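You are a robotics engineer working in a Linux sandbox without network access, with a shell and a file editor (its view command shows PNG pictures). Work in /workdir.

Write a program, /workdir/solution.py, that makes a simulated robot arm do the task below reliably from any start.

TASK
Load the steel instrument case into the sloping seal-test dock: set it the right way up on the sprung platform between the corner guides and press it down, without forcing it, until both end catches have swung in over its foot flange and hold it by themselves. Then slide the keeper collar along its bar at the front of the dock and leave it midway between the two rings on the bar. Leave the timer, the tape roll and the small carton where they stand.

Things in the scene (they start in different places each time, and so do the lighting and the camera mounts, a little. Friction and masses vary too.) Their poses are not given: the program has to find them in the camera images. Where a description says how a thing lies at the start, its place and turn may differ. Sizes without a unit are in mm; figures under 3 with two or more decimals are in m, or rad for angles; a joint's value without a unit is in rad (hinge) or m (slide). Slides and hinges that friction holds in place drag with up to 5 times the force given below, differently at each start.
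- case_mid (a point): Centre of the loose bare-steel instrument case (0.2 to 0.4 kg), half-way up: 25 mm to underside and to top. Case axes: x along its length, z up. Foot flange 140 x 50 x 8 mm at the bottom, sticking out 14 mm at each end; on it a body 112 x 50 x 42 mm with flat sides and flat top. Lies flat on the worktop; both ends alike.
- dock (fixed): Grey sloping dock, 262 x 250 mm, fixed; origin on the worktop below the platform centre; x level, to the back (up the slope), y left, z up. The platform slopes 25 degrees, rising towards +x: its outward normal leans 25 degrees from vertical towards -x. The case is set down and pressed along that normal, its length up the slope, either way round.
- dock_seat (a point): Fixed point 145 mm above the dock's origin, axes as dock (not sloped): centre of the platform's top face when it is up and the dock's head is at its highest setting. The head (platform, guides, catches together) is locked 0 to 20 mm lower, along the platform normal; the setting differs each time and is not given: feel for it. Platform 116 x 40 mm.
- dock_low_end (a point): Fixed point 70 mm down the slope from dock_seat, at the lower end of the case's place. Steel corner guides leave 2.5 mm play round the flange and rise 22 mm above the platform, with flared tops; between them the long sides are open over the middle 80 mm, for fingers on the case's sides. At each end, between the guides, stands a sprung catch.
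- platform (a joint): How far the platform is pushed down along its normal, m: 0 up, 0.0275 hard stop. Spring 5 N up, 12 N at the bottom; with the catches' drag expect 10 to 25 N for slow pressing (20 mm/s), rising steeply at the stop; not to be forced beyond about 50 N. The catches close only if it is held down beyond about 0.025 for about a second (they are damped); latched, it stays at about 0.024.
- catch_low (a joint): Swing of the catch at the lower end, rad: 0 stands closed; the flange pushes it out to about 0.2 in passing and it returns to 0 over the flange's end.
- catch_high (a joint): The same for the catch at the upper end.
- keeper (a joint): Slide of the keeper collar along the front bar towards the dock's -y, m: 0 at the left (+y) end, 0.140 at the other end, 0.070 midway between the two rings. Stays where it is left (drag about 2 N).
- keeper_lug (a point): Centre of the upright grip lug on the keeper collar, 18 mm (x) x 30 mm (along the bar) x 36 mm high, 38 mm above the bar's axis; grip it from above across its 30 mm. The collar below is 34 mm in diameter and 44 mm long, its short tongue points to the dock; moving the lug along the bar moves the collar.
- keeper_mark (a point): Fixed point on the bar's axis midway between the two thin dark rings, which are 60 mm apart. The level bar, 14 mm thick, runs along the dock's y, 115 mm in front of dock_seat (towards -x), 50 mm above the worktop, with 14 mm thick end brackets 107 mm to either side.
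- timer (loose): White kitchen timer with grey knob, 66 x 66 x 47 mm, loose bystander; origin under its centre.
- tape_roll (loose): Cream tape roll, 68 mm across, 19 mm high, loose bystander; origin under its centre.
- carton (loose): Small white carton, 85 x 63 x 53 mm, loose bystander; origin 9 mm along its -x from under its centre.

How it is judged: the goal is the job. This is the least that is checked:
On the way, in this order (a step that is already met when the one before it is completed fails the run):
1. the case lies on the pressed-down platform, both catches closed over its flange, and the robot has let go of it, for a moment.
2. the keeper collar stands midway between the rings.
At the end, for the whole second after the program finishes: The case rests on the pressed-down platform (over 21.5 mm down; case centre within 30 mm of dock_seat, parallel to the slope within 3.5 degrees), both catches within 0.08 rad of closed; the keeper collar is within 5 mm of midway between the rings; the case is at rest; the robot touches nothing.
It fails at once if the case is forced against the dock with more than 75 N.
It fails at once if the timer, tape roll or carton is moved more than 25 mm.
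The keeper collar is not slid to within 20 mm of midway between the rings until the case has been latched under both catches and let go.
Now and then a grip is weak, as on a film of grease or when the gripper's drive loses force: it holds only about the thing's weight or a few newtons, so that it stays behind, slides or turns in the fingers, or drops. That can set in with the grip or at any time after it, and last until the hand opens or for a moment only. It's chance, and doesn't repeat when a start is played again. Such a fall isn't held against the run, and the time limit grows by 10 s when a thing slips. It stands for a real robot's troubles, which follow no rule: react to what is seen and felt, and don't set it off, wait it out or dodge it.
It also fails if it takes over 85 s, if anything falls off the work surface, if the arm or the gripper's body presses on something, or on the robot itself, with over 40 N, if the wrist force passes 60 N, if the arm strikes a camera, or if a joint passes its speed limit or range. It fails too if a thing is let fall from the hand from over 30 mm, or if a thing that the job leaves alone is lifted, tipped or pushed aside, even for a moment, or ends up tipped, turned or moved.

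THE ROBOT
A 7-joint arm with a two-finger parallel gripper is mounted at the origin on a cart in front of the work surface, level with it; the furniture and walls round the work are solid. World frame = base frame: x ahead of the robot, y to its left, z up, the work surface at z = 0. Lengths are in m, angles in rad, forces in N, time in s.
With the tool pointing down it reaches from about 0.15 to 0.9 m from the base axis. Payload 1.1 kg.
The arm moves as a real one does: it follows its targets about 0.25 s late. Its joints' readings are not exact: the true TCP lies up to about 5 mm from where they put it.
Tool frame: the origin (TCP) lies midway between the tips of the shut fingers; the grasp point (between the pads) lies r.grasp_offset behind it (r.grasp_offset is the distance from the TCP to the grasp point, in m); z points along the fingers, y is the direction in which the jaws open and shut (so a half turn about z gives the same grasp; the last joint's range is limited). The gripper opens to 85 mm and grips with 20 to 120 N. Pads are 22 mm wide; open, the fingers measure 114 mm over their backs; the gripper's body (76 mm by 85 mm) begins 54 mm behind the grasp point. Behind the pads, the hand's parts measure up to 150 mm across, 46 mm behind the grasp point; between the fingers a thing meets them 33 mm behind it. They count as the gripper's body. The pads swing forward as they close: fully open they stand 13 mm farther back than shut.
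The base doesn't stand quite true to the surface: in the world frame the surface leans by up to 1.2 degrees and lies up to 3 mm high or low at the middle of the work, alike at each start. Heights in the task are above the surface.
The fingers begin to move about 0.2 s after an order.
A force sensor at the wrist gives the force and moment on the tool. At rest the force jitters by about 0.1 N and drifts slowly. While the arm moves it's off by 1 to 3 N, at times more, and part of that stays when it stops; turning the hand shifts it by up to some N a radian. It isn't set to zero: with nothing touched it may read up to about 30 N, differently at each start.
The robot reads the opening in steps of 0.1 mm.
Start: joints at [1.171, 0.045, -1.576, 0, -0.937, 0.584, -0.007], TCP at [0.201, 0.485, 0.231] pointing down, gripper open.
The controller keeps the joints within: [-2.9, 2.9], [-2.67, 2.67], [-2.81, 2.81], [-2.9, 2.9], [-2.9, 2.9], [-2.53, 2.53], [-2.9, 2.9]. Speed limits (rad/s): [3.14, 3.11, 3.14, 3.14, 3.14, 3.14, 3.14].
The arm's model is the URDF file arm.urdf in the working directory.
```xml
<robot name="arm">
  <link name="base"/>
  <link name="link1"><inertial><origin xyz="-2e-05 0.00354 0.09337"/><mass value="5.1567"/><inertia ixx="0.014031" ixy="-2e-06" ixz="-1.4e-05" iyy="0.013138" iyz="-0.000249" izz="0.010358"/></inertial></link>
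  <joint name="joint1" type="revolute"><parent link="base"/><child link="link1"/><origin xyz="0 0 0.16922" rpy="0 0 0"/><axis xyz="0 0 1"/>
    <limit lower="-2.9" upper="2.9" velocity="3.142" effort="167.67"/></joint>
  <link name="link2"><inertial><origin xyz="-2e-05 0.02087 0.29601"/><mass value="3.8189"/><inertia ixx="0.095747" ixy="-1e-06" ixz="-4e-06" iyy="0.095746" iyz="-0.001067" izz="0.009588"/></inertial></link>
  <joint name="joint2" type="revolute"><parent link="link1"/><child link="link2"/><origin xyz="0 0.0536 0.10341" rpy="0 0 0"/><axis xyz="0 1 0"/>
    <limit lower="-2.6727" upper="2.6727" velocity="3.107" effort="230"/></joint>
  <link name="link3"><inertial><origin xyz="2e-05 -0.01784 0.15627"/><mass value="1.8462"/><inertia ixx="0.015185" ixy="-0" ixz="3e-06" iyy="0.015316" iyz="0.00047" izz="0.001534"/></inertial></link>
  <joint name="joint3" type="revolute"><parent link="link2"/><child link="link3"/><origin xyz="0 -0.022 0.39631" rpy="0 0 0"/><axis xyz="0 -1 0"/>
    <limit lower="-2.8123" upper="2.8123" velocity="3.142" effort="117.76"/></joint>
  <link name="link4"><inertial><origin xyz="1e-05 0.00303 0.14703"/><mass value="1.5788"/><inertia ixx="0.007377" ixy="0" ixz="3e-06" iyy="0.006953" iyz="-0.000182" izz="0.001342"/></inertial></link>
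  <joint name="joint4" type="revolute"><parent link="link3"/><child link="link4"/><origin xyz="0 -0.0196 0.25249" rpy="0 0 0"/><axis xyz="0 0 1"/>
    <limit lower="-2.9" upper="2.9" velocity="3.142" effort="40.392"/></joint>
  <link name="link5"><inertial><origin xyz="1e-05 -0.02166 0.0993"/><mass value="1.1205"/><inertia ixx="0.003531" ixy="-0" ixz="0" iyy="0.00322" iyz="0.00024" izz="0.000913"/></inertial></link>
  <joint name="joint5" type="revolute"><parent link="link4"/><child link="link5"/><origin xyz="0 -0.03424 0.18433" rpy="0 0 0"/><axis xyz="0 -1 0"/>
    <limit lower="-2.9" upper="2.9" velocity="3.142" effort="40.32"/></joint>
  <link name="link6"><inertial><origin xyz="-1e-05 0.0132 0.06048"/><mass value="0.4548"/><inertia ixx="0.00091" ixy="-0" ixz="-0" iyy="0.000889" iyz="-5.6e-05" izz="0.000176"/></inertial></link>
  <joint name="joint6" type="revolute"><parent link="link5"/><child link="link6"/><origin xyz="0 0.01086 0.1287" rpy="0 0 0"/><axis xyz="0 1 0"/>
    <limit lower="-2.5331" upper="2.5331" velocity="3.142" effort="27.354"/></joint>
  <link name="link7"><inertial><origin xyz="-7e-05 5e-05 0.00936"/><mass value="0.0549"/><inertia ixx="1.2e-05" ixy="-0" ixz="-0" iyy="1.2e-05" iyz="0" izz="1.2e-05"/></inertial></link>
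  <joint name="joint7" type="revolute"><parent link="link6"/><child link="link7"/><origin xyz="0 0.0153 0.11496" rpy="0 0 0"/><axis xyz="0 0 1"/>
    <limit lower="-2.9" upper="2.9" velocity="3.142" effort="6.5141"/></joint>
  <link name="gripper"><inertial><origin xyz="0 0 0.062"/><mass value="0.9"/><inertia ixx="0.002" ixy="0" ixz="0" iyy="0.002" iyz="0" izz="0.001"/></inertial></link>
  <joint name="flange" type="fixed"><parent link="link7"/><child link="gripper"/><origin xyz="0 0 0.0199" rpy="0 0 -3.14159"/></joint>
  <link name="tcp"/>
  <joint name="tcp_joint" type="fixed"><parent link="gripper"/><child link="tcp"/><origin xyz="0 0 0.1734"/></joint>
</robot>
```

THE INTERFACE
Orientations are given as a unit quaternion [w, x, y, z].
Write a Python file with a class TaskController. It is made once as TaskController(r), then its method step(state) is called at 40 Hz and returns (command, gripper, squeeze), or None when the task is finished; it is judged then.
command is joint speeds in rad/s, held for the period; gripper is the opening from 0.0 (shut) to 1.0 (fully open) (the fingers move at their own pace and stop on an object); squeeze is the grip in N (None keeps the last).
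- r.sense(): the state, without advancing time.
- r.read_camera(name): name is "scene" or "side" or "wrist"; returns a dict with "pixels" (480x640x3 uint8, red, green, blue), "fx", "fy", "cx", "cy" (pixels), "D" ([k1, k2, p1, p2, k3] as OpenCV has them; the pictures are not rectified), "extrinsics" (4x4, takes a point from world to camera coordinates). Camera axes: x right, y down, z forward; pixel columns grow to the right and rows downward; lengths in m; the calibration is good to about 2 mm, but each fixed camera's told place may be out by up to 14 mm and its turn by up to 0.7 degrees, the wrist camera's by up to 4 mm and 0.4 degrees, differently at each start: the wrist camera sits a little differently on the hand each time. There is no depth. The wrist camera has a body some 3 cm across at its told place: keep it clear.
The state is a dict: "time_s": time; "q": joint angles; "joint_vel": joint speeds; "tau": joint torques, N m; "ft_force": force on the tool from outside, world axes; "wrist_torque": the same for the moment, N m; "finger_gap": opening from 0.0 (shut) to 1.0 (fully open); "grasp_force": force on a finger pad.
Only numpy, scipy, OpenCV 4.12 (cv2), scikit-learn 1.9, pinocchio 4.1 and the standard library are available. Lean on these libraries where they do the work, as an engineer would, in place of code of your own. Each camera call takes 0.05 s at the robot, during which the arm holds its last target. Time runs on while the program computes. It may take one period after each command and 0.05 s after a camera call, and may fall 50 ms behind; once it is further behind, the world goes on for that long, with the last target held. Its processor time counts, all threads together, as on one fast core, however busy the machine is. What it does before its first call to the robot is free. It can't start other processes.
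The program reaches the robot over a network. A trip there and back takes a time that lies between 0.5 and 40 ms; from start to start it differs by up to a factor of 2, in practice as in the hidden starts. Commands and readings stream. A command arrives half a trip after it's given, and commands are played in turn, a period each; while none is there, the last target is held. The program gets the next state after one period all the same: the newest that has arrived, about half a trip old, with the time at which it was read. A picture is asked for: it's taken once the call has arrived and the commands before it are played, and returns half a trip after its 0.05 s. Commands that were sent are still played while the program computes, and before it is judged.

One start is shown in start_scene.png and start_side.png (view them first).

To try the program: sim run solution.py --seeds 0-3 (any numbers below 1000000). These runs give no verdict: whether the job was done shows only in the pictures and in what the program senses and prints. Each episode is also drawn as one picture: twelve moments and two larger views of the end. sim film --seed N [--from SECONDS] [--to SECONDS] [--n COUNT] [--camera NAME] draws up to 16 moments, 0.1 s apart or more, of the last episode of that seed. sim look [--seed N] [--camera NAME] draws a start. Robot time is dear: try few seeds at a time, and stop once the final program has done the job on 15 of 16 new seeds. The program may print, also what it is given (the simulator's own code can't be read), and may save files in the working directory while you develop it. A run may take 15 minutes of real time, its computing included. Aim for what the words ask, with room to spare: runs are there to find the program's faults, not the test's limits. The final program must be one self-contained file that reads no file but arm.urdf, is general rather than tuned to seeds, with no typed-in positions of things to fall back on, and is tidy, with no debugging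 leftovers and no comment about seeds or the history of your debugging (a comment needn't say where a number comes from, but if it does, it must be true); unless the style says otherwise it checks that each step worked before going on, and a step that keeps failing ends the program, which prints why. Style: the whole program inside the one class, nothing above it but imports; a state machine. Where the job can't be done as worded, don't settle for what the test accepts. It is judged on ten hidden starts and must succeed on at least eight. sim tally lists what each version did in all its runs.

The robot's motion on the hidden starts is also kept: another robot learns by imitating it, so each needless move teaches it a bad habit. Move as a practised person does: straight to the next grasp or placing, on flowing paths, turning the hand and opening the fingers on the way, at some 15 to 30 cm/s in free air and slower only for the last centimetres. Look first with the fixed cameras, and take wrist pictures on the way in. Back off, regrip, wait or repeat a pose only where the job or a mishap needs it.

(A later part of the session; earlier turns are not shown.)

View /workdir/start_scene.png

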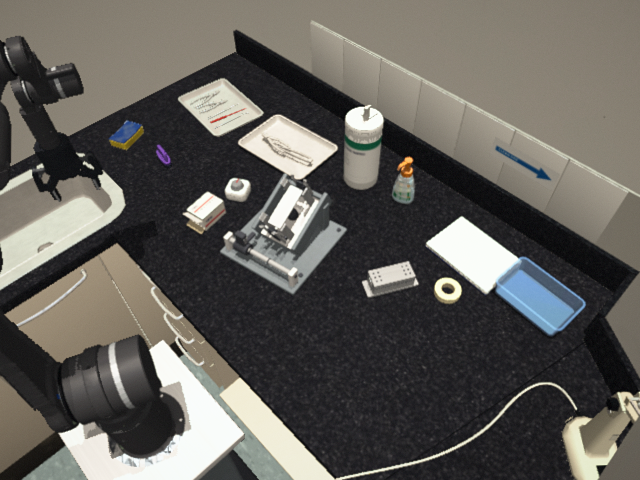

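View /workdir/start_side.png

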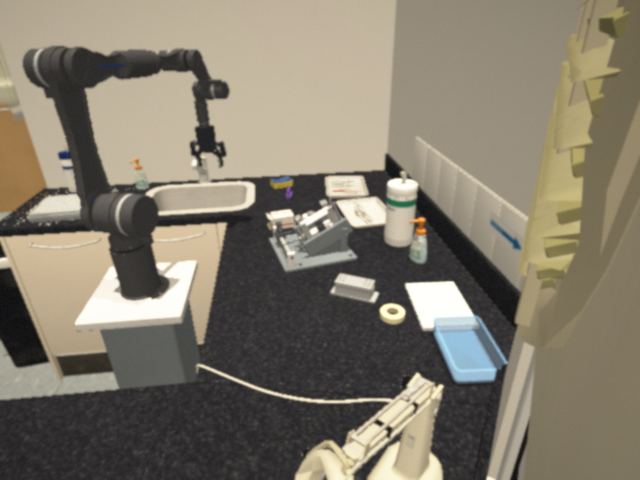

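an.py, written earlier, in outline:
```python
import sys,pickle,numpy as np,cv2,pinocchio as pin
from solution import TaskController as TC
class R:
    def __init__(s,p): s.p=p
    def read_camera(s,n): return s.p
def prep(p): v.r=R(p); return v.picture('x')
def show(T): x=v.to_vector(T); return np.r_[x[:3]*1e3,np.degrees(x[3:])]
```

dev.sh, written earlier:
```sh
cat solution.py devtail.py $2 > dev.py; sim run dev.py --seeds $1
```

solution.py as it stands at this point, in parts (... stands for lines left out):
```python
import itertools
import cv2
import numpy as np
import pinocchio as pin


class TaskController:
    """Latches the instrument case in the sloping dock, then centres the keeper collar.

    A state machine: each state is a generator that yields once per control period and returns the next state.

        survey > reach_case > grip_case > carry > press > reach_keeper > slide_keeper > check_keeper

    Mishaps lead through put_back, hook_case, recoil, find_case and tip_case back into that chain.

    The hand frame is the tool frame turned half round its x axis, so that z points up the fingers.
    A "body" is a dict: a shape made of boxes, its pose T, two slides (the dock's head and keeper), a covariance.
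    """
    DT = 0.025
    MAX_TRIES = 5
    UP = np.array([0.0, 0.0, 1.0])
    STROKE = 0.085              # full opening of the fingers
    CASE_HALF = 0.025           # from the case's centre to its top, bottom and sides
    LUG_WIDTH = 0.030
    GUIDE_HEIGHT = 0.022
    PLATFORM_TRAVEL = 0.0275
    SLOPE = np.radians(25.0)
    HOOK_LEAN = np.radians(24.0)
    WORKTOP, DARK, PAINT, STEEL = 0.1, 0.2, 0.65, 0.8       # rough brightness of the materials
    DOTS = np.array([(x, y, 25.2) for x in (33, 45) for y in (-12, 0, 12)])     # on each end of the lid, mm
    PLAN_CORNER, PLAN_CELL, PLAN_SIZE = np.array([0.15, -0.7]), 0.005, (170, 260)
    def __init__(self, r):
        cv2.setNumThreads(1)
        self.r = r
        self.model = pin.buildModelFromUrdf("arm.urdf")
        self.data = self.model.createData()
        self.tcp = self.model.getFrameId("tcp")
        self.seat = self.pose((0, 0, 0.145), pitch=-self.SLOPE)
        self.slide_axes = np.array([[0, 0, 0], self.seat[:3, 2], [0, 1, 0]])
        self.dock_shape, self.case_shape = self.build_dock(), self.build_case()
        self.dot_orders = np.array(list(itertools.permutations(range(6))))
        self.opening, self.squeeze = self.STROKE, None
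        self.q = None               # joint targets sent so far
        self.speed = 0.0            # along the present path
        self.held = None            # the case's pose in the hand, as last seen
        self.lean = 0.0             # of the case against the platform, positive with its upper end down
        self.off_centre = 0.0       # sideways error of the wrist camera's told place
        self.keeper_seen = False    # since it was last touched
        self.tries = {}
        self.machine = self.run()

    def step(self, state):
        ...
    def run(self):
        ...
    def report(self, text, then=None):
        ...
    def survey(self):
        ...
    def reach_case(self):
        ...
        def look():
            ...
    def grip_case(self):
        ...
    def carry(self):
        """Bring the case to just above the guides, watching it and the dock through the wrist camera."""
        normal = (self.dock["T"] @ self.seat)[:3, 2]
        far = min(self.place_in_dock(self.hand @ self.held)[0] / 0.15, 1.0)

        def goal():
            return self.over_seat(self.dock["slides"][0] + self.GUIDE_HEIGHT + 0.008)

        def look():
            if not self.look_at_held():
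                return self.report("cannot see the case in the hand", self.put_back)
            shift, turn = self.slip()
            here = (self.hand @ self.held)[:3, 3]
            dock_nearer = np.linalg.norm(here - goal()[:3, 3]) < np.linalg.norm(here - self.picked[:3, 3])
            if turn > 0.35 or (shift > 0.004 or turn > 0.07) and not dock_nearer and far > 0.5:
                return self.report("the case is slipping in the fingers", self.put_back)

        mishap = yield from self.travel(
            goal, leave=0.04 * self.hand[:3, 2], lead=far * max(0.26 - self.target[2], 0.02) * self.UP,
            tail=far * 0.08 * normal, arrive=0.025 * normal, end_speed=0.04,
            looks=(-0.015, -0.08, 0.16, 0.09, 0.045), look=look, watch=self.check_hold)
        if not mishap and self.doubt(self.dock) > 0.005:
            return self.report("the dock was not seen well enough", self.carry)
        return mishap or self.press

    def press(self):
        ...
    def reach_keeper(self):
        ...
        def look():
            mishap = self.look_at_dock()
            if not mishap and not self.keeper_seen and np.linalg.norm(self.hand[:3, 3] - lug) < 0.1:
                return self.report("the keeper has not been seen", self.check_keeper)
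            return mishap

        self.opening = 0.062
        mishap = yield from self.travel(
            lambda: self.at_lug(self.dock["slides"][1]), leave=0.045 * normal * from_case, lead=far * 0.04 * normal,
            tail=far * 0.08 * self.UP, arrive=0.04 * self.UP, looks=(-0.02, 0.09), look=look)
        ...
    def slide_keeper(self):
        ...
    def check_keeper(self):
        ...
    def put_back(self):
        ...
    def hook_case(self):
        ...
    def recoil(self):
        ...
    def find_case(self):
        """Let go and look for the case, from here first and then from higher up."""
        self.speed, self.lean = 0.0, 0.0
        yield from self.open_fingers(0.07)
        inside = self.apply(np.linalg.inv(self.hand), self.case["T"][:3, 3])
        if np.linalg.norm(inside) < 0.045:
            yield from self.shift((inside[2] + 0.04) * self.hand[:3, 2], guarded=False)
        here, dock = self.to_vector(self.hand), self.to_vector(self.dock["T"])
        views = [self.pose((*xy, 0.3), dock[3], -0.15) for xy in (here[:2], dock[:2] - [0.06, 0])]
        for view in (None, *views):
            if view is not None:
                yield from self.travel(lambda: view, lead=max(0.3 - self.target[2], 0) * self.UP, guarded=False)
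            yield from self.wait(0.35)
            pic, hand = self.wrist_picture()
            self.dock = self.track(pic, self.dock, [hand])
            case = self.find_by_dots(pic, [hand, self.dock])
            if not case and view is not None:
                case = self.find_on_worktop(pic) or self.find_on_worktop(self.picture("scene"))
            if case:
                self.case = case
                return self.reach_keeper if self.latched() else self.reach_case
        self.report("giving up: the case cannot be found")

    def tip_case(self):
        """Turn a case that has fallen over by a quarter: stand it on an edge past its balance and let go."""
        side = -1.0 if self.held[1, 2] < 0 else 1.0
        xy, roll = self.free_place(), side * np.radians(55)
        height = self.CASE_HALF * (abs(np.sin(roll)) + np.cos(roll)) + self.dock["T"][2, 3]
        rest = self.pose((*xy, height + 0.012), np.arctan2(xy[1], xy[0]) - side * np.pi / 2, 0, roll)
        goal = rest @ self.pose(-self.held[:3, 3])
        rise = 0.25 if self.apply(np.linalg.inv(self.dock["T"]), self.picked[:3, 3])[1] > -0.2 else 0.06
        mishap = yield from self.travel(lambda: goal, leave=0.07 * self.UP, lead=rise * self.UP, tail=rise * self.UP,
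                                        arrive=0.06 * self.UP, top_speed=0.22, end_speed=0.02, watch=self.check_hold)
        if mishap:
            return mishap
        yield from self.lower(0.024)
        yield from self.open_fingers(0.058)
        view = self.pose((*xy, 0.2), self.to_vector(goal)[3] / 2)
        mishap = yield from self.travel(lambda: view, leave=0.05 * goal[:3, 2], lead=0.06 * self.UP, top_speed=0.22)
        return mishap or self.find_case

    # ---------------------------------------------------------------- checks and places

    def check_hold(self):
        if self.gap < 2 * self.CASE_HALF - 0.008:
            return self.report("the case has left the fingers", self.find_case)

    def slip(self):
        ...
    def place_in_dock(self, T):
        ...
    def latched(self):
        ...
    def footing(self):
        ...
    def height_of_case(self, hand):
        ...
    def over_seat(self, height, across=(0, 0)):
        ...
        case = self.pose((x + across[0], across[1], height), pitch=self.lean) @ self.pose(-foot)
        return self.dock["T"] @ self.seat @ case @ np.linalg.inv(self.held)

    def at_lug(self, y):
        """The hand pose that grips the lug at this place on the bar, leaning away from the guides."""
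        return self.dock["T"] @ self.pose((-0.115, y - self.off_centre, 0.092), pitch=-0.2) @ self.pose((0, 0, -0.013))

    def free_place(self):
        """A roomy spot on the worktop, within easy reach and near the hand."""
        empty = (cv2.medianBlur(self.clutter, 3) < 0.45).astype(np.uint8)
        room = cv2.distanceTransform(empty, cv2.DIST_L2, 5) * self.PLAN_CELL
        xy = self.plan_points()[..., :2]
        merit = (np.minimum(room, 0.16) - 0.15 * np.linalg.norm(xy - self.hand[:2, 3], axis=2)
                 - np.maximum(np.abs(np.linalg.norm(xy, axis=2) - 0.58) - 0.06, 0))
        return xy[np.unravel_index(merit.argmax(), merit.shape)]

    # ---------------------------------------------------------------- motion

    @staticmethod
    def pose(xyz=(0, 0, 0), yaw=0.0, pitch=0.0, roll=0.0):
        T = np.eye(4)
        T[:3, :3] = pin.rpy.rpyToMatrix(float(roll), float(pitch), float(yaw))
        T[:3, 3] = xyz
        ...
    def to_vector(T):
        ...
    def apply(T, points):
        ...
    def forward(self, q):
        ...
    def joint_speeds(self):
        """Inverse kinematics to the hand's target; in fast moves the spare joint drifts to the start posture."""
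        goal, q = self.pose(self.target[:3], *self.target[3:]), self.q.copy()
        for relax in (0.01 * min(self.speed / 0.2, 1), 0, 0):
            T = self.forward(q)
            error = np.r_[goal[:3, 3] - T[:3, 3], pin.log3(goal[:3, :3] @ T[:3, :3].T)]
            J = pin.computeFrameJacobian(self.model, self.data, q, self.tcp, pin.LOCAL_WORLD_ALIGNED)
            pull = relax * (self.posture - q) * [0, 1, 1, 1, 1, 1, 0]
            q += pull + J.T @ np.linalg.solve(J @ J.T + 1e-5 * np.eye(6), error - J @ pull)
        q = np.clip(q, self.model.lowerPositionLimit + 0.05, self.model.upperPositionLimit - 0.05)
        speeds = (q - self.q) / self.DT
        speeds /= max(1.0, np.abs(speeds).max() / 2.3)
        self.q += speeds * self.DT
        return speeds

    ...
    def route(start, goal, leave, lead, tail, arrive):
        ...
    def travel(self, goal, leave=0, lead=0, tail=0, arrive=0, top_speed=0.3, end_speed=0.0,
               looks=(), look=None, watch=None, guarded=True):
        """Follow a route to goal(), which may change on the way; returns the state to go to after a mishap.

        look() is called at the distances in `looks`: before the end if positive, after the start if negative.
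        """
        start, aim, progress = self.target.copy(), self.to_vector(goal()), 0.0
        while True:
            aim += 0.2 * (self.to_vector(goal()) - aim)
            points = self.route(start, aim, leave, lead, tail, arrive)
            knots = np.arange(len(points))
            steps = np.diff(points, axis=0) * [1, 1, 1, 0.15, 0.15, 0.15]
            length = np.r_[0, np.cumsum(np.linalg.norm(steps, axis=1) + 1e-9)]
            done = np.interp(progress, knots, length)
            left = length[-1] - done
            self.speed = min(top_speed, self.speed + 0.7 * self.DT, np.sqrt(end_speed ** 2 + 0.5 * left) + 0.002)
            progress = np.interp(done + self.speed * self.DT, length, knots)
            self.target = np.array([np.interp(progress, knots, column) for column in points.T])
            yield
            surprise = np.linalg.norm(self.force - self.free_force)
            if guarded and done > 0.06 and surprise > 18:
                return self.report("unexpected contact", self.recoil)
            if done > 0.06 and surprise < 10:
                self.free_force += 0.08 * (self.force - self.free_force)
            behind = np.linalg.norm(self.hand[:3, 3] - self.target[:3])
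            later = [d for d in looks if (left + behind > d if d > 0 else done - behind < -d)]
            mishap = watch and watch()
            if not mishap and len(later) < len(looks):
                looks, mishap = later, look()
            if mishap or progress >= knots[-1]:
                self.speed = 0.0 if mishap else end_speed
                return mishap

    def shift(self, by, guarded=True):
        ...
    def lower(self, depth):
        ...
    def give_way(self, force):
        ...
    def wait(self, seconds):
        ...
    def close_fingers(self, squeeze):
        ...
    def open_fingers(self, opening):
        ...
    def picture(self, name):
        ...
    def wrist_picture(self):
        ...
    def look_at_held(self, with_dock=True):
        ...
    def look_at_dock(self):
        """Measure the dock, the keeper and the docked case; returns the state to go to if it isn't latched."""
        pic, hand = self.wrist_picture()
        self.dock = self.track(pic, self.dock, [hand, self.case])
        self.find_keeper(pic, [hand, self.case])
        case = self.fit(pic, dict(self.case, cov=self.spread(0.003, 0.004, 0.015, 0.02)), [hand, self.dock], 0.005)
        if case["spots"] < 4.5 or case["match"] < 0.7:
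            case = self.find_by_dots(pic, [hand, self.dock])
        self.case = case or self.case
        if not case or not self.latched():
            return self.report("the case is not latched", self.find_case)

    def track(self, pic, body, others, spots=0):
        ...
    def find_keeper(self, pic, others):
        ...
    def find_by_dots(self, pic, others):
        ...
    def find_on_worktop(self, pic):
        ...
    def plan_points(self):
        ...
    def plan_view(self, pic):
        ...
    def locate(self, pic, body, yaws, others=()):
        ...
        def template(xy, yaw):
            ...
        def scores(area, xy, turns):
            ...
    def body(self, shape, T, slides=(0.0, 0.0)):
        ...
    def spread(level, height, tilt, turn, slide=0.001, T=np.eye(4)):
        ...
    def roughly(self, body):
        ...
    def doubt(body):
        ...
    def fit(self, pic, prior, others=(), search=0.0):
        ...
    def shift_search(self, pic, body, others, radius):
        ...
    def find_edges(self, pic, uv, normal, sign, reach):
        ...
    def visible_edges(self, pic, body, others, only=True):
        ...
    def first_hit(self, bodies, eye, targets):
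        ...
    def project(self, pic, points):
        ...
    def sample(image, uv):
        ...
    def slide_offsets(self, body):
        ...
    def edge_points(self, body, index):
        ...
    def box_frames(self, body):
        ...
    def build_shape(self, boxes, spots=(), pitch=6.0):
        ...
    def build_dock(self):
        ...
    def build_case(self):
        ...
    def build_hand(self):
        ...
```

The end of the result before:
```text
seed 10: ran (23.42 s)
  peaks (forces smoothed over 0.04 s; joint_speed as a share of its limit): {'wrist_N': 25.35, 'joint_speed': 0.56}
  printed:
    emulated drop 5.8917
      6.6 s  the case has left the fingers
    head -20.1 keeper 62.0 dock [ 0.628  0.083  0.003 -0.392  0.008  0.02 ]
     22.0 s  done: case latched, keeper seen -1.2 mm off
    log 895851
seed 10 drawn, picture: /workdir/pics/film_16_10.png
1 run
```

```bash
cd /workdir; i=11; for c in "s.hand[2,3]>0.19" "s.place_in_dock(s.hand)[0]<0.13" "s.place_in_dock(s.hand)[0]<0.07" "s.place_in_dock(s.hand)[0]<0.025"; do sed "s/COND/s.tries.get('carry')==1 and $c/; s/DUR/0.5/" drop.tmpl > e.py; bash dev.sh $i-$i e.py; i=$((i+1)); done
```

```text
seed 11: ran (39.42 s, 0.13 s of it while the program computed)
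  peaks (forces smoothed over 0.04 s; joint_speed as a share of its limit): {'wrist_N': 31.14, 'joint_speed': 0.71}
  printed:
    emulated drop 5.925
      6.3 s  the case is slipping in the fingers
      6.8 s  the case has left the fingers
    head -12.3 keeper 34.5 dock [ 0.526  0.058  0.003 -0.421  0.002  0.02 ]
     33.9 s  the case is not latched
     38.0 s  done: case latched, keeper seen -0.9 mm off
    log 911479
seed 11 drawn, picture: /workdir/pics/film_17_11.png
1 run
seed 12: ran (28.34 s, 0.05 s of it while the program computed)
  peaks (forces smoothed over 0.04 s; joint_speed as a share of its limit): {'wrist_N': 28.14, 'joint_speed': 0.51}
  printed:
    emulated drop 7.0417
      7.5 s  the case is slipping in the fingers
      7.9 s  the case has left the fingers
    head -5.6 keeper 46.8 dock [0.559 0.187 0.01  0.095 0.002 0.024]
     16.1 s  a catch does not give way
    head -6.1 keeper 46.8 dock [0.559 0.187 0.01  0.095 0.002 0.024]
     27.0 s  done: case latched, keeper seen -0.6 mm off
    log 919224
seed 12 drawn, picture: /workdir/pics/film_18_12.png
1 run
seed 13: stopped at 22.65 s: the arm or the gripper's body pressed on something with over 40 N (gripper body/arm wrist3 on head_c17) (22.65 s, 0.21 s of it while the program computed)
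  peaks (forces smoothed over 0.04 s; joint_speed as a share of its limit): {'wrist_N': 49.24, 'joint_speed': 0.72}
  printed:
    emulated drop 7.375
      7.8 s  cannot see the case in the hand
      8.2 s  the case has left the fingers
seed 13 drawn, picture: /workdir/pics/film_19_13.png
1 run
seed 14: stopped at 20.92 s: the force at the wrist passed 60 N (20.92 s, 0.08 s of it while the program computed)
  peaks (forces smoothed over 0.04 s; joint_speed as a share of its limit): {'wrist_N': 63.86, 'joint_speed': 0.71}
  printed:
    emulated drop 7.5417
    head -7.7 keeper 53.7 dock [ 0.575 -0.059  0.003  0.318 -0.001  0.021]
      8.4 s  the case has left the fingers
seed 14 drawn, picture: /workdir/pics/film_20_14.png
1 run
```

```bash
cd /workdir; python an.py 911479 f | grep -v "m0.[0-6]" | cut -c1-175 | (head -1; tail -22)
```

View /workdir/pics/film_17_11.png

View /workdir/pics/film_19_13.png

View /workdir/pics/film_20_14.png

```text
survey@0.0 reach_case@0.1 grip_case@4.2 carry@4.6 put_back@6.3 find_case@6.8 reach_case@9.0 grip_case@11.8 tip_case@12.2 find_case@18.9 reach_case@21.9 grip_case@25.0 carry@25
24.4 case [ 508.2 -312.4   21.7   60.9   -0.5   -0. ]  m0.93 s10.4 cpu15 inhand [ -2.4   3.  -78.2  -0.2  -0.1   0.1] indock [  62.6 -340.3 -168.    85.     2.7   24.6]
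25.4 case [ 510.1 -313.4   22.    61.    -0.6   -0.1]  m0.98 s6.0 cpu16 inhand [ 0.3 -0.7 11.1  0.1 -0.2  0.1] indock [  64.7 -340.4 -168.8   85.     2.5   24.5]
26.0 case [ 506.6 -311.    47.    60.8   -0.7    0.4]  m0.99 s6.0 cpu19 inhand [ 0.3 -0.7 11.   0.1 -0.2  0. ] indock [  71.3 -339.3 -144.3   84.8    2.6   25. ]
26.2 case [ 509.5 -307.4  107.    57.3   -1.6   -0.2]  m0.99 s6.0 cpu15 inhand [ 0.3 -0.7 11.   0.1 -0.2  0. ] indock [  97.6 -334.   -90.3   81.2    3.1   24.2]
27.7 case [486.2 -41.5 264.1 -20.2 -23.    1. ]  m0.99 s6.0 cpu7 inhand [ 0.2 -0.5 10.8 -0.  -0.2  0.2] indock [ 46.7 -96.9 102.3   3.3   1.8   1.5]
28.0 case [489.8  25.5 255.7 -24.2 -25.    1.8]  m0.97 s6.0 cpu8 inhand [ 0.3 -0.5 10.8 -0.  -0.3  0.3] indock [ 21.6 -34.1 103.6  -0.4  -0.2   0.7]
28.0 dock [527.4  55.4   7.4 -23.6   0.4   1.1] [-12.1  34.5] m0.70 s1.0 cpu4 
28.3 case [498.1  56.2 228.  -24.4 -24.7   1.7]  m1.00 s6.0 cpu24 inhand [ 0.1 -0.4 10.8 -0.1 -0.1  0.4] indock [ 5.7 -6.9 80.7 -0.3 -0.2  0.4]
28.3 dock [525.5  57.6   2.6 -24.1   0.1   1.1] [-12.3  34.5] m0.93 s1.2 cpu16 
30.0 case [523.4  55.5 152.3 -24.6 -24.7   1.2]  m0.96 s6.0 cpu16 inhand [ 0.1 -0.6 10.9  0.   0.2  0.3] indock [ 0.7  0.2  4.9  0.1  0.2 -0.1]
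33.3 dock [525.3  58.    4.3 -24.2   0.3   0.9] [-14.   34.5] m0.94 s0.0 cpu7 
33.3 case [529.1  53.4 139.3 -24.9 -24.1   1.2]  m0.87 s9.5 cpu12 inhand [  2.4   1.7 -13.6  -0.2   0.8   0.3] indock [  0.1  -0.5 -11.   -0.2   0.6   0.1]
33.9 dock [522.6  57.    2.4 -24.4   0.3   0.8] [-14.1  35.9] m0.98 s1.9 cpu8 
34.6 dock [523.8  56.2   3.3 -24.5   0.4   0.7] [-13.4  35.7] m0.94 s1.9 cpu19 
34.6 case [528.5  50.6 136.1 155.7  23.9   1.4]  m1.00 s6.0 cpu16 inhand [ 117.9  -39.6   -9.1 -179.6   12.6    2.4] indock [  -0.    -1.6  -13.4 -179.6   -0.7    1.9]
34.6 case [514.   42.  117.9 149.3  -3.5  24.4]  m0.82 s5.1 cpu15 inhand [104.9 -53.7 -24.8 173.2 -14.6  26.7] indock [-16.3 -15.7 -25.7 172.9 -27.9  28.1]
34.7 dock [523.9  56.2   3.3 -24.4   0.4   0.6] [-13.2  35.6] m0.96 s2.0 cpu11 
34.7 case [528.5  50.6 136.1 -24.3 -23.9  -1.4]  m1.00 s6.0 cpu11 inhand [118.  -39.5  -8.8   0.4 -12.6  -2.3] indock [ -0.1  -1.9 -13.3   0.4   0.7  -1.8]
35.2 dock [523.9  56.2   2.7 -24.4   0.4   0.5] [-13.2  35.5] m0.92 s1.9 cpu12 
35.2 case [528.4  50.6 135.6 -24.3 -23.9  -1.4]  m0.98 s6.0 cpu19 inhand [123.2 -39.1  11.1   0.5 -13.   -2.1] indock [ -0.1  -2.1 -13.2   0.3   0.6  -1.8]
38.0 dock [524.3  56.1   3.7 -24.4   0.4   0.5] [-13.2   1.9] m0.75 s2.0 cpu15 
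38.0 case [528.9  50.7 137.3 -24.3 -24.   -1.3]  m1.00 s6.0 cpu19 inhand [116.9  -4.6 -19.1   0.4 -12.8  -1.9] indock [  0.1  -1.7 -12.5   0.3   0.6  -1.8]
```

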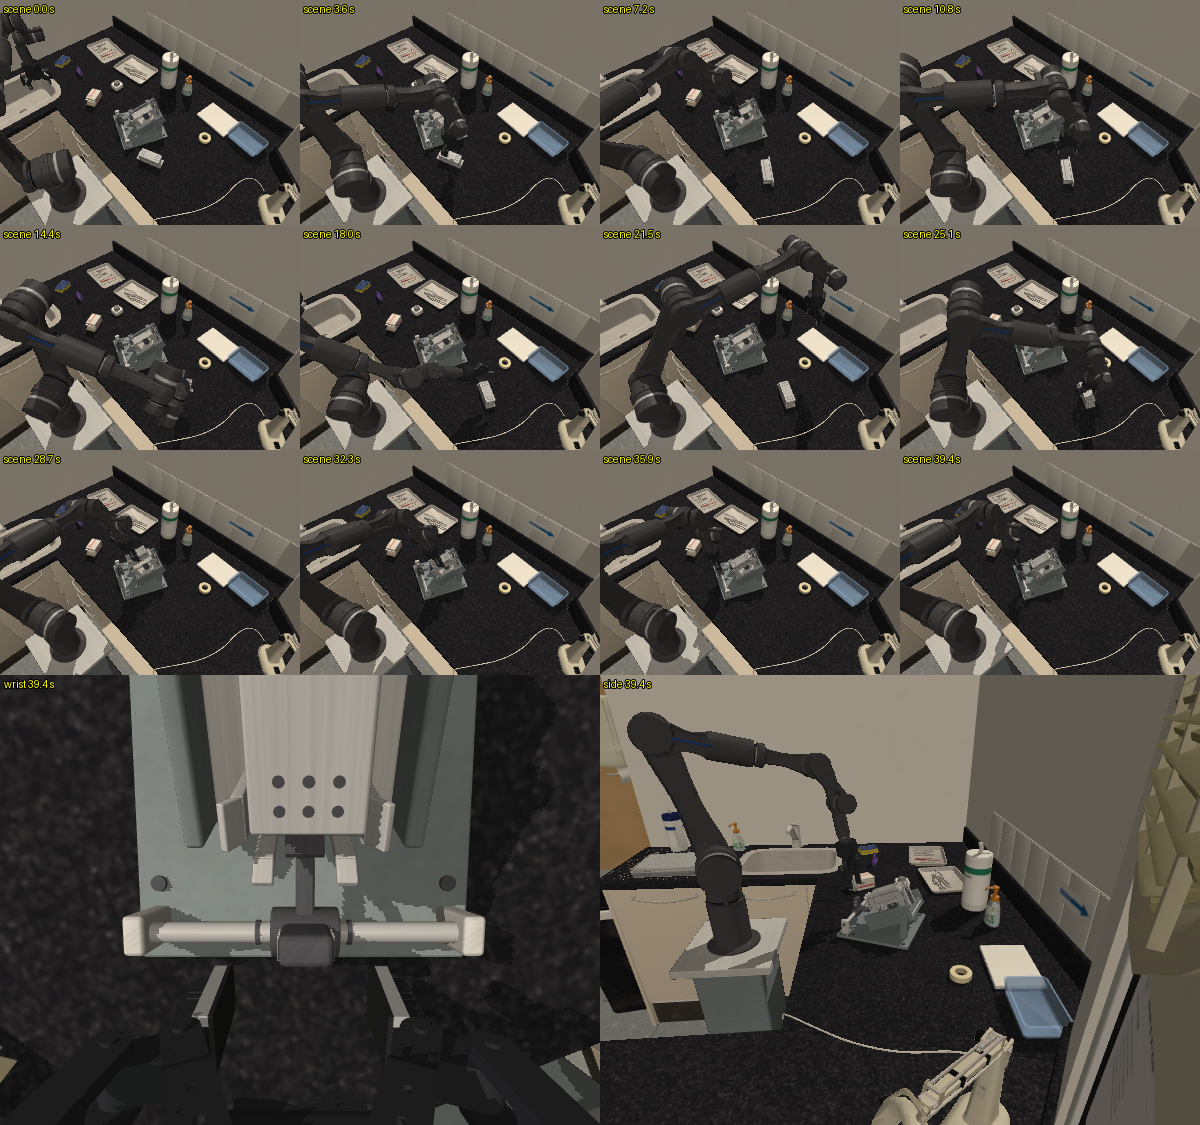

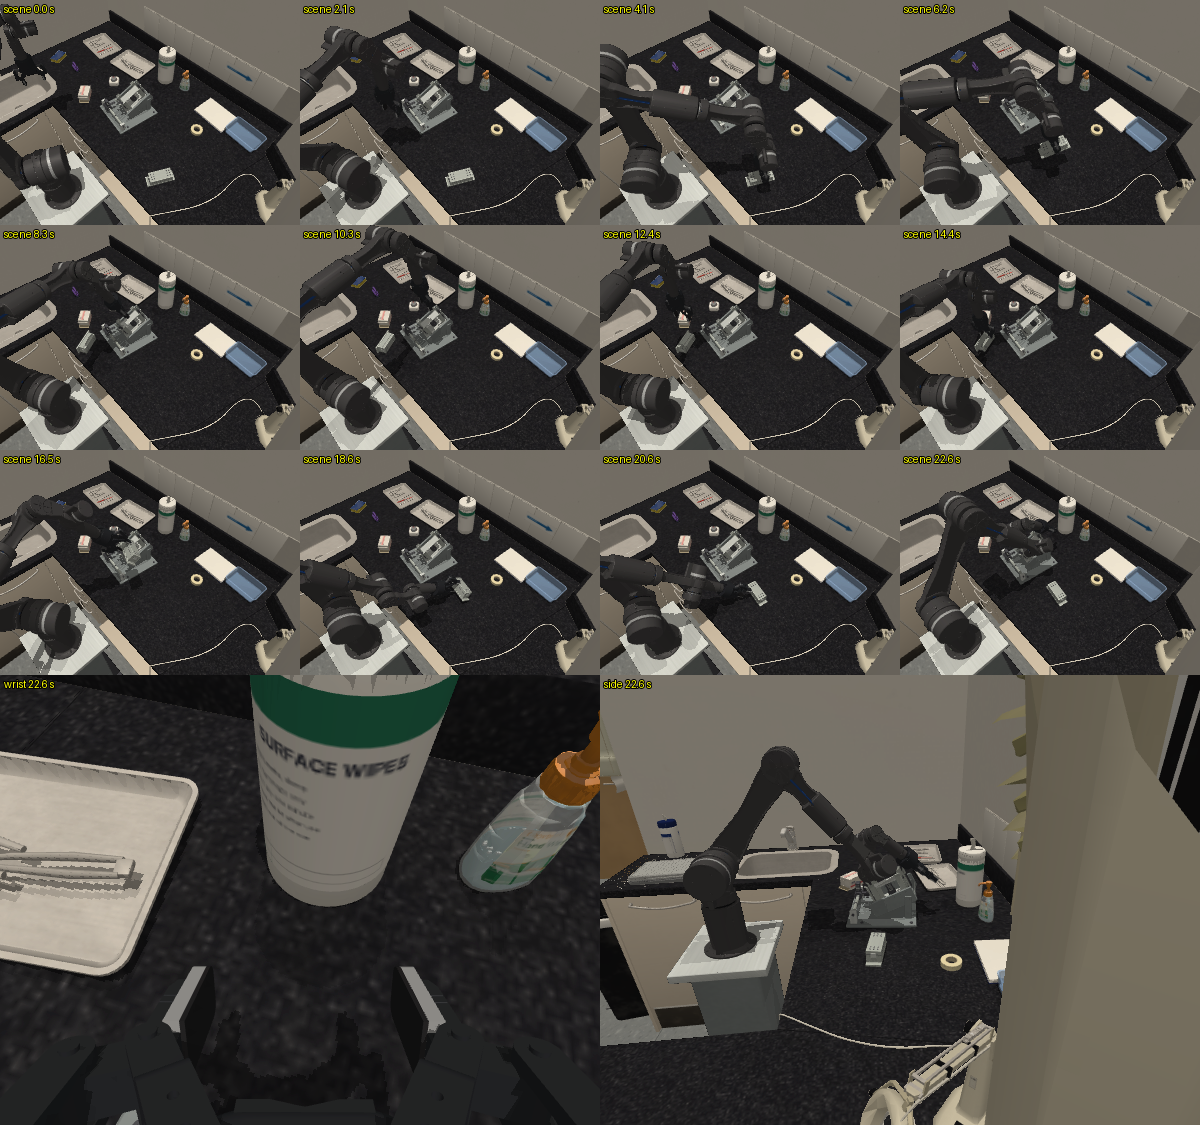

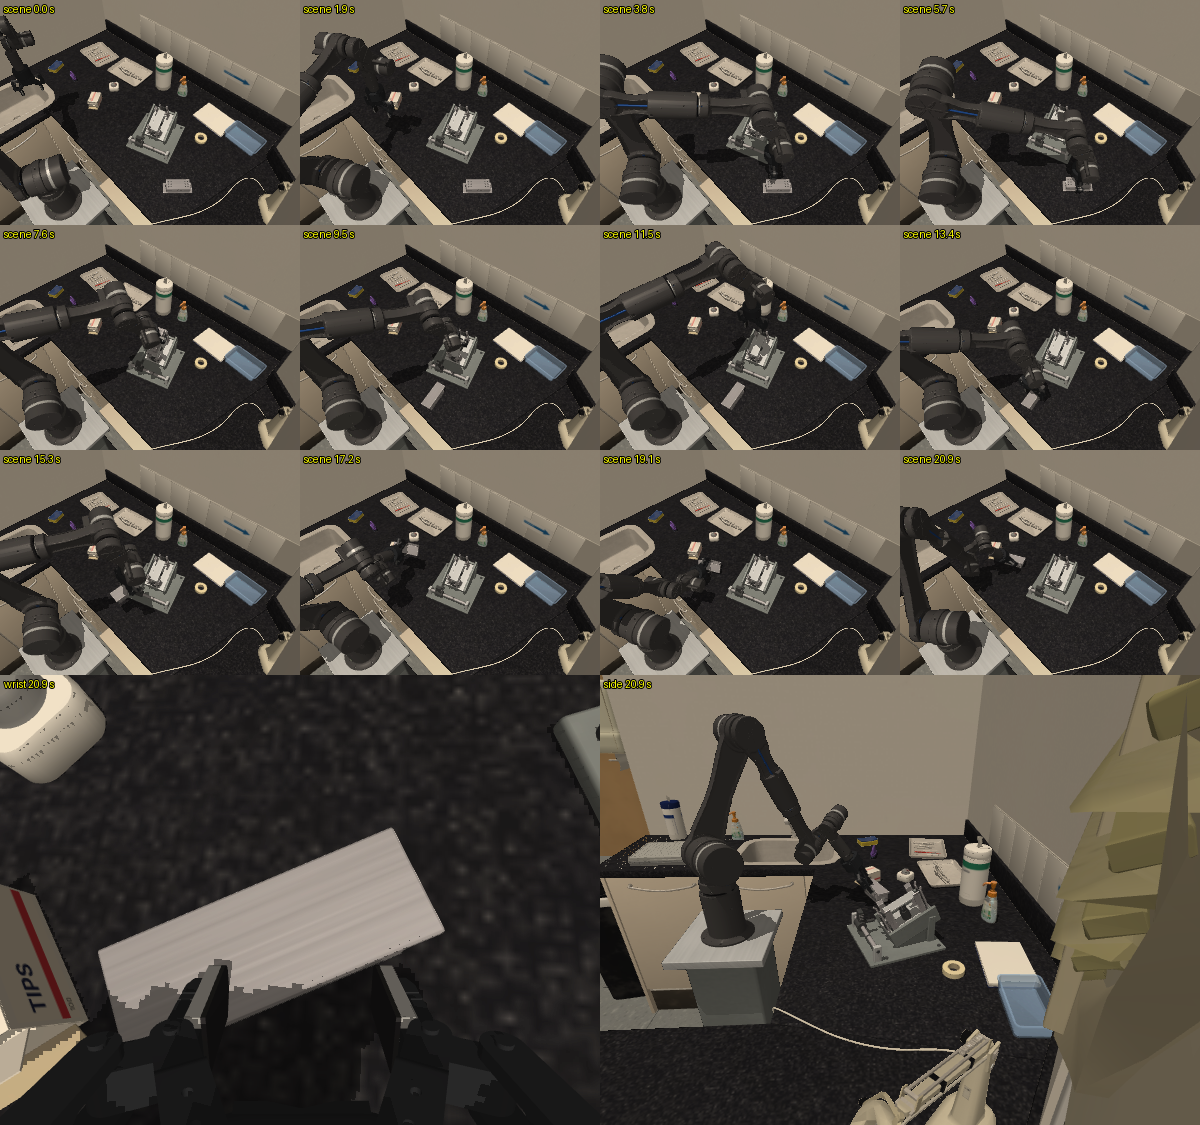

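```bash
cd /workdir; python - <<'E'
s=open('solution.py').read()
def rep(a,b):
    global s
    assert a in s,a; s=s.replace(a,b)
i=s.index('    def tip_case'); j=s.index('    # ---------------------------------------------------------------- checks')
s=s[:i]+'''    def tip_case(self):
        """Turn a case that has fallen over by a quarter: stand it on an edge past its balance and let go."""
        side = -1.0 if self.held[1, 2] < 0 else 1.0
        xy, roll = self.free_place(-side), side * np.radians(55)
        height = self.CASE_HALF * (abs(np.sin(roll)) + np.cos(roll)) + self.dock["T"][2, 3]
        goal = self.pose((*xy, height + 0.01), roll=roll) @ self.pose(-self.held[:3, 3])
        by_dock = self.apply(np.linalg.inv(self.dock["T"]), self.picked[:3, 3])[1] > -0.2
        rise = (0.25 if by_dock else 0.04) * self.UP
        mishap = yield from self.travel(lambda: goal, leave=0.07 * self.UP, lead=rise, tail=rise, arrive=0.06 * self.UP,
                                        top_speed=0.22, end_speed=0.02, watch=self.check_hold)
        if mishap:
            return mishap
        yield from self.lower(0.024)
        yield from self.open_fingers(0.058)
        view = self.pose((*xy, 0.17))
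        mishap = yield from self.travel(lambda: view, leave=0.05 * goal[:3, 2], lead=0.06 * self.UP, top_speed=0.22)
        return mishap or self.find_case

'''+s[j:]
i=s.index('    def free_place'); j=s.index('    # ---------------------------------------------------------------- motion')
s=s[:i]+'''    def free_place(self, side):
        """A spot on the worktop within easy reach, with room there and for a hand leaning to that side in y."""
        empty = (cv2.medianBlur(self.clutter, 3) < 0.45).astype(np.uint8)
        room = cv2.distanceTransform(empty, cv2.DIST_L2, 5) * self.PLAN_CELL
        room = np.minimum(room, np.roll(room, -round(side * 0.13 / self.PLAN_CELL), axis=0))
        xy = self.plan_points()[..., :2]
        merit = (np.minimum(room, 0.14) - 0.03 * np.linalg.norm(xy - self.hand[:2, 3], axis=2)
                 - np.maximum(np.abs(np.linalg.norm(xy, axis=2) - 0.56) - 0.08, 0))
        return xy[np.unravel_index(merit.argmax(), merit.shape)]

'''+s[j:]
rep('''        speeds /= max(1.0, np.abs(speeds).max() / 2.3)
''','''        excess = max(1.0, np.abs(speeds).max() / 2.3)
        speeds, self.speed = speeds / excess, self.speed / excess
''')
rep('''        self.case = case or self.case
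        if not case or not self.latched():
            return self.report("the case is not latched", self.find_case)
''','''        if case:
            self.case = case
            self.latch_seen = self.latched()
        if not self.latch_seen:
            return self.report("the case is not seen to be latched", self.find_case)
''')
rep('''                self.case = case
                return self.reach_keeper if self.latched() else self.reach_case''','''                self.case = case
                self.latch_seen = self.latched()
                return self.reach_keeper if self.latch_seen else self.reach_case''')
rep('''        self.keeper_seen = False    #''','''        self.latch_seen = False
        self.keeper_seen = False    #''')
rep('max(0.26 - self.target[2], 0.02) * self.UP,\n            tail=far * 0.08 * normal','max(0.23 - self.target[2], 0.02) * self.UP,\n            tail=far * 0.07 * normal')
open('solution.py','w').write(s)
E
cat > kin.py <<'E'
from an import *
from collections import deque
import itertools
q0=np.array([1.171,.045,-1.576,0,-.937,.584,-.007]); rng=np.random.default_rng(1)
clutter=v.plan_view(prep(pickle.load(open('d/p_0.pkl','rb'))['scene']))
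def boxpts(xs,ys,zs): 
    return np.array(list(itertools.product(*[np.linspace(a,b,max(2,int(abs(b-a)/14)+1)) for a,b in(xs,ys,zs)])))*1e-3
def handpts(g):
    P=[boxpts((-38,38),(-43,43),(73,170)),boxpts((65,95),(-15,15),(127,157))]
    for s in(-1,1): P+=[boxpts((-11,11),(s*g/2,s*(g/2+14)),(13*(g/85)**2,60)),boxpts((-20,20),(s*30,s*75),(65,100))]
    return np.vstack(P)
CP=np.vstack([boxpts((-70,70),(-25,25),(-25,-17)),boxpts((-56,56),(-25,25),(-17,25))])
def sdf(c,P,skip=()):
    Fr=c.box_frames(c.dock); h=c.dock_shape['halves']; l=np.abs(np.einsum('bji,bnj->bni',Fr[:,:3,:3],P[None]-Fr[:,None,:3,3]))-h[:,None]
    d=np.linalg.norm(np.maximum(l,0),axis=2)+np.minimum(l.max(2),0); return d.min()
class C(TC):
    def wrist_picture(s): return None,None
    def track(s,p,b,o,n=0): return b
    def look_at_held(s,with_dock=True): return True
    def look_at_dock(s): pass
def play(c,gen,sim,stop=None):
    c.machine=gen; m=dict(hand=9,case=9,vq=0,err=0,low=9,t=0,q7=0)
    while True:
        out=c.step(dict(time_s=0,q=sim['q'].copy(),finger_gap=sim['gap']/85,ft_force=np.zeros(3)))
        if out is None: return m
        sim['d'].append(c.q.copy()); u=sim['d'].popleft(); sim['a']+=(u-sim['a'])*.22; sim['q']+=(sim['a']-sim['q'])*.22
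        m['t']+=.025; m['vq']=max(m['vq'],abs(out[0]).max()); m['err']=max(m['err'],np.linalg.norm(c.forward(c.q)[:3,3]-c.target[:3])); m['q7']=max(m['q7'],abs(c.q[6]))
        m['low']=min(m['low'],*[c.data.oMi[i].translation[2] for i in(4,5,6,7)])
        sim['gap']=max(c.opening*1e3,49)
        if int(m['t']*40)%2 and not(stop and stop(c)):
            m['hand']=min(m['hand'],sdf(c,c.apply(c.hand,handpts(sim['gap']))))
            if c.held is not None: m['case']=min(m['case'],sdf(c,c.apply(c.hand@c.held,CP)))
def settle(c):
    yield from c.wait(.6)
R={}
for k in range(int(sys.argv[1])):
    c=C(None); small=c.spread(.001,.001,.001,.001); c.clutter=clutter; c.keeper_seen=True
    D=c.pose((rng.uniform(.52,.66),rng.uniform(-.07,.19),.005),rng.uniform(-.45,.45)); c.dock=dict(c.body(c.dock_shape,D,(rng.choice([0,-.02]),rng.uniform(.034,.07))),cov=small)
    while 1:
        T=c.pose((rng.uniform(.36,.66),rng.uniform(-.4,.0),.028),rng.uniform(0,np.pi)); d=sdf(c,c.apply(T,CP))
        if d>.025 and c.apply(np.linalg.inv(D),T[:3,3])[1]<-.1 and (k%2 or d<.045): break
    c.case=dict(c.body(c.case_shape,T),cov=small); sim=dict(q=q0.copy(),a=q0.copy(),d=deque([q0.copy()]*2),gap=85)
    r={'reach':play(c,c.reach_case(),sim)}; play(c,settle(c),sim); c.opening=0; sim['gap']=49
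    c.picked=c.case['T']; c.held=c.gripped=c.pose((0,0,.011))
    if k%3==2:
        c.held=c.pose((0,0,-.006),roll=rng.choice([-1,1])*np.pi/2); r['tip']=play(c,c.tip_case(),sim)
    else:
        r['carry']=play(c,c.carry(),sim,lambda c:c.place_in_dock(c.hand@c.held)[0]<.004)
        c.target=c.to_vector(c.over_seat(c.dock['slides'][0]-.0275)); play(c,settle(c),sim); play(c,settle(c),sim); c.case=dict(c.case,T=c.hand@c.held); c.held=None; c.speed=0; c.opening=.064; sim['gap']=64
        r['keeper']=play(c,c.reach_keeper(),sim)
    for n,m in r.items(): R.setdefault(n,[]).append(m)
for n,ms in R.items(): print(n,{k:(round(float(min(m[k] for m in ms)),3),round(float(max(m[k] for m in ms)),3)) for k in ms[0]})
E
OMP_NUM_THREADS=1 python kin.py 90
```

```text
reach {'hand': (0.024, 0.251), 'case': (9.0, 9.0), 'vq': (0.602, 1.017), 'err': (0.0, 0.0), 'low': (0.208, 0.208), 't': (3.05, 4.675), 'q7': (0.122, 1.8)}
carry {'hand': (0.012, 0.066), 'case': (0.026, 0.04), 'vq': (0.524, 2.3), 'err': (0.0, 0.001), 'low': (0.209, 0.209), 't': (1.975, 3.1), 'q7': (0.158, 1.8)}
keeper {'hand': (0.011, 0.011), 'case': (9.0, 9.0), 'vq': (0.458, 0.672), 'err': (0.0, 0.0), 'low': (0.274, 0.274), 't': (1.55, 1.6), 'q7': (0.083, 1.085)}
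tip {'hand': (0.025, 0.28), 'case': (0.008, 0.249), 'vq': (0.965, 2.3), 'err': (0.0, 0.001), 'low': (0.14, 0.14), 't': (4.975, 6.8), 'q7': (0.718, 1.636)}
```

```bash
cd /workdir; sed -i 's/\[1, 1, 1, 0.15, 0.15, 0.15\]/[1, 1, 1, 0.18, 0.18, 0.18]/' solution.py
i=13; for c in "s.place_in_dock(s.hand)[0]<0.07" "s.place_in_dock(s.hand)[0]<0.025"; do sed "s/COND/s.tries.get('carry')==1 and $c/; s/DUR/0.5/" drop.tmpl > e.py; bash dev.sh $i-$i e.py; i=$((i+1)); done
cat > e.py <<'E'

Base2=TaskController
class TaskController(Base2):
    cut=False
    def step(s,st):
        out=Base2.step(s,st); T=s.tries
        if not out: return out
        shut=s.opening==0
        if shut and T.get('grip_case')==1 and 'carry' in T and not hasattr(s,'t1'): s.t1=st['time_s']
        if shut and T.get('grip_case')==1 and 'carry' in T and st['time_s']<s.t1+.75: return out[0],0.6,out[2]
        if shut and T.get('press')==1 and s.held is not None and s.height_of_case(s.hand)<s.dock['slides'][0]+.008: return out[0],0.6,out[2]
        if shut and T.get('slide_keeper')==1 and s.gap<.0305 or shut and T.get('slide_keeper')==1 and s.cut: s.cut=True; return out[0],0.55,out[2]
        return out
    def press(s):
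        g=Base2.press(s)
        try:
            while True:
                next(g)
                if s.tries['press']==2 and s.height_of_case(s.hand)<s.dock['slides'][0]-.015:
                    print('emulated short press'); s.case=dict(s.case,T=s.hand@s.held@s.pose((0,0,-.009))); s.target=s.to_vector(s.hand); yield from s.open_fingers(.064); return s.reach_keeper
                yield
        except StopIteration as e: return e.value
E
bash dev.sh 15-15 e.py
```

```text
seed 13: ran (21.12 s)
  peaks (forces smoothed over 0.04 s; joint_speed as a share of its limit): {'wrist_N': 27.87, 'joint_speed': 0.27}
  printed:
      5.4 s  the case is slipping in the fingers
      5.5 s  the case has left the fingers
    head -11.7 keeper 58.5 dock [ 0.555  0.158  0.008 -0.15   0.     0.017]
     19.7 s  done: case latched, keeper seen -1.2 mm off
    log 962800
seed 13 drawn, picture: /workdir/pics/film_21_13.png
1 run
seed 14: ran (52.61 s, 0.18 s of it while the program computed)
  peaks (forces smoothed over 0.04 s; joint_speed as a share of its limit): {'wrist_N': 32.06, 'joint_speed': 0.61}
  printed:
    emulated drop 7.5917
    head -7.9 keeper 53.8 dock [ 0.575 -0.059  0.003  0.317 -0.001  0.021]
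      8.4 s  the case has left the fingers
     26.4 s  the case has left the fingers
    head -7.9 keeper 54.0 dock [ 0.575 -0.059  0.003  0.317 -0.001  0.021]
     51.2 s  done: case latched, keeper seen +0.6 mm off
    log 977755
seed 14 drawn, picture: /workdir/pics/film_22_14.png
1 run
seed 15: ran (29.57 s, 0.07 s of it while the program computed)
  peaks (forces smoothed over 0.04 s; joint_speed as a share of its limit): {'wrist_N': 22.34, 'joint_speed': 0.44}
  printed:
      5.8 s  the case is slipping in the fingers
      6.2 s  the case has left the fingers
    head -7.2 keeper 57.1 dock [ 0.592  0.176  0.009 -0.303  0.003  0.022]
     13.6 s  the case slides up between the fingers
    head -5.9 keeper 58.6 dock [ 0.592  0.175  0.009 -0.302  0.01   0.022]
    emulated short press
     17.3 s  the case is not seen to be latched
    head -5.7 keeper 58.5 dock [ 0.592  0.175  0.009 -0.303  0.012  0.022]
     21.7 s  no stop felt: the fingers slide on the case
    head -5.3 keeper 58.5 dock [ 0.592  0.175  0.009 -0.302  0.013  0.022]
     26.6 s  no stop felt: the fingers slide on the case
     28.1 s  giving up: reach_case has been tried 5 times
    log 988737
seed 15 drawn, picture: /workdir/pics/film_23_15.png
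1 run
```

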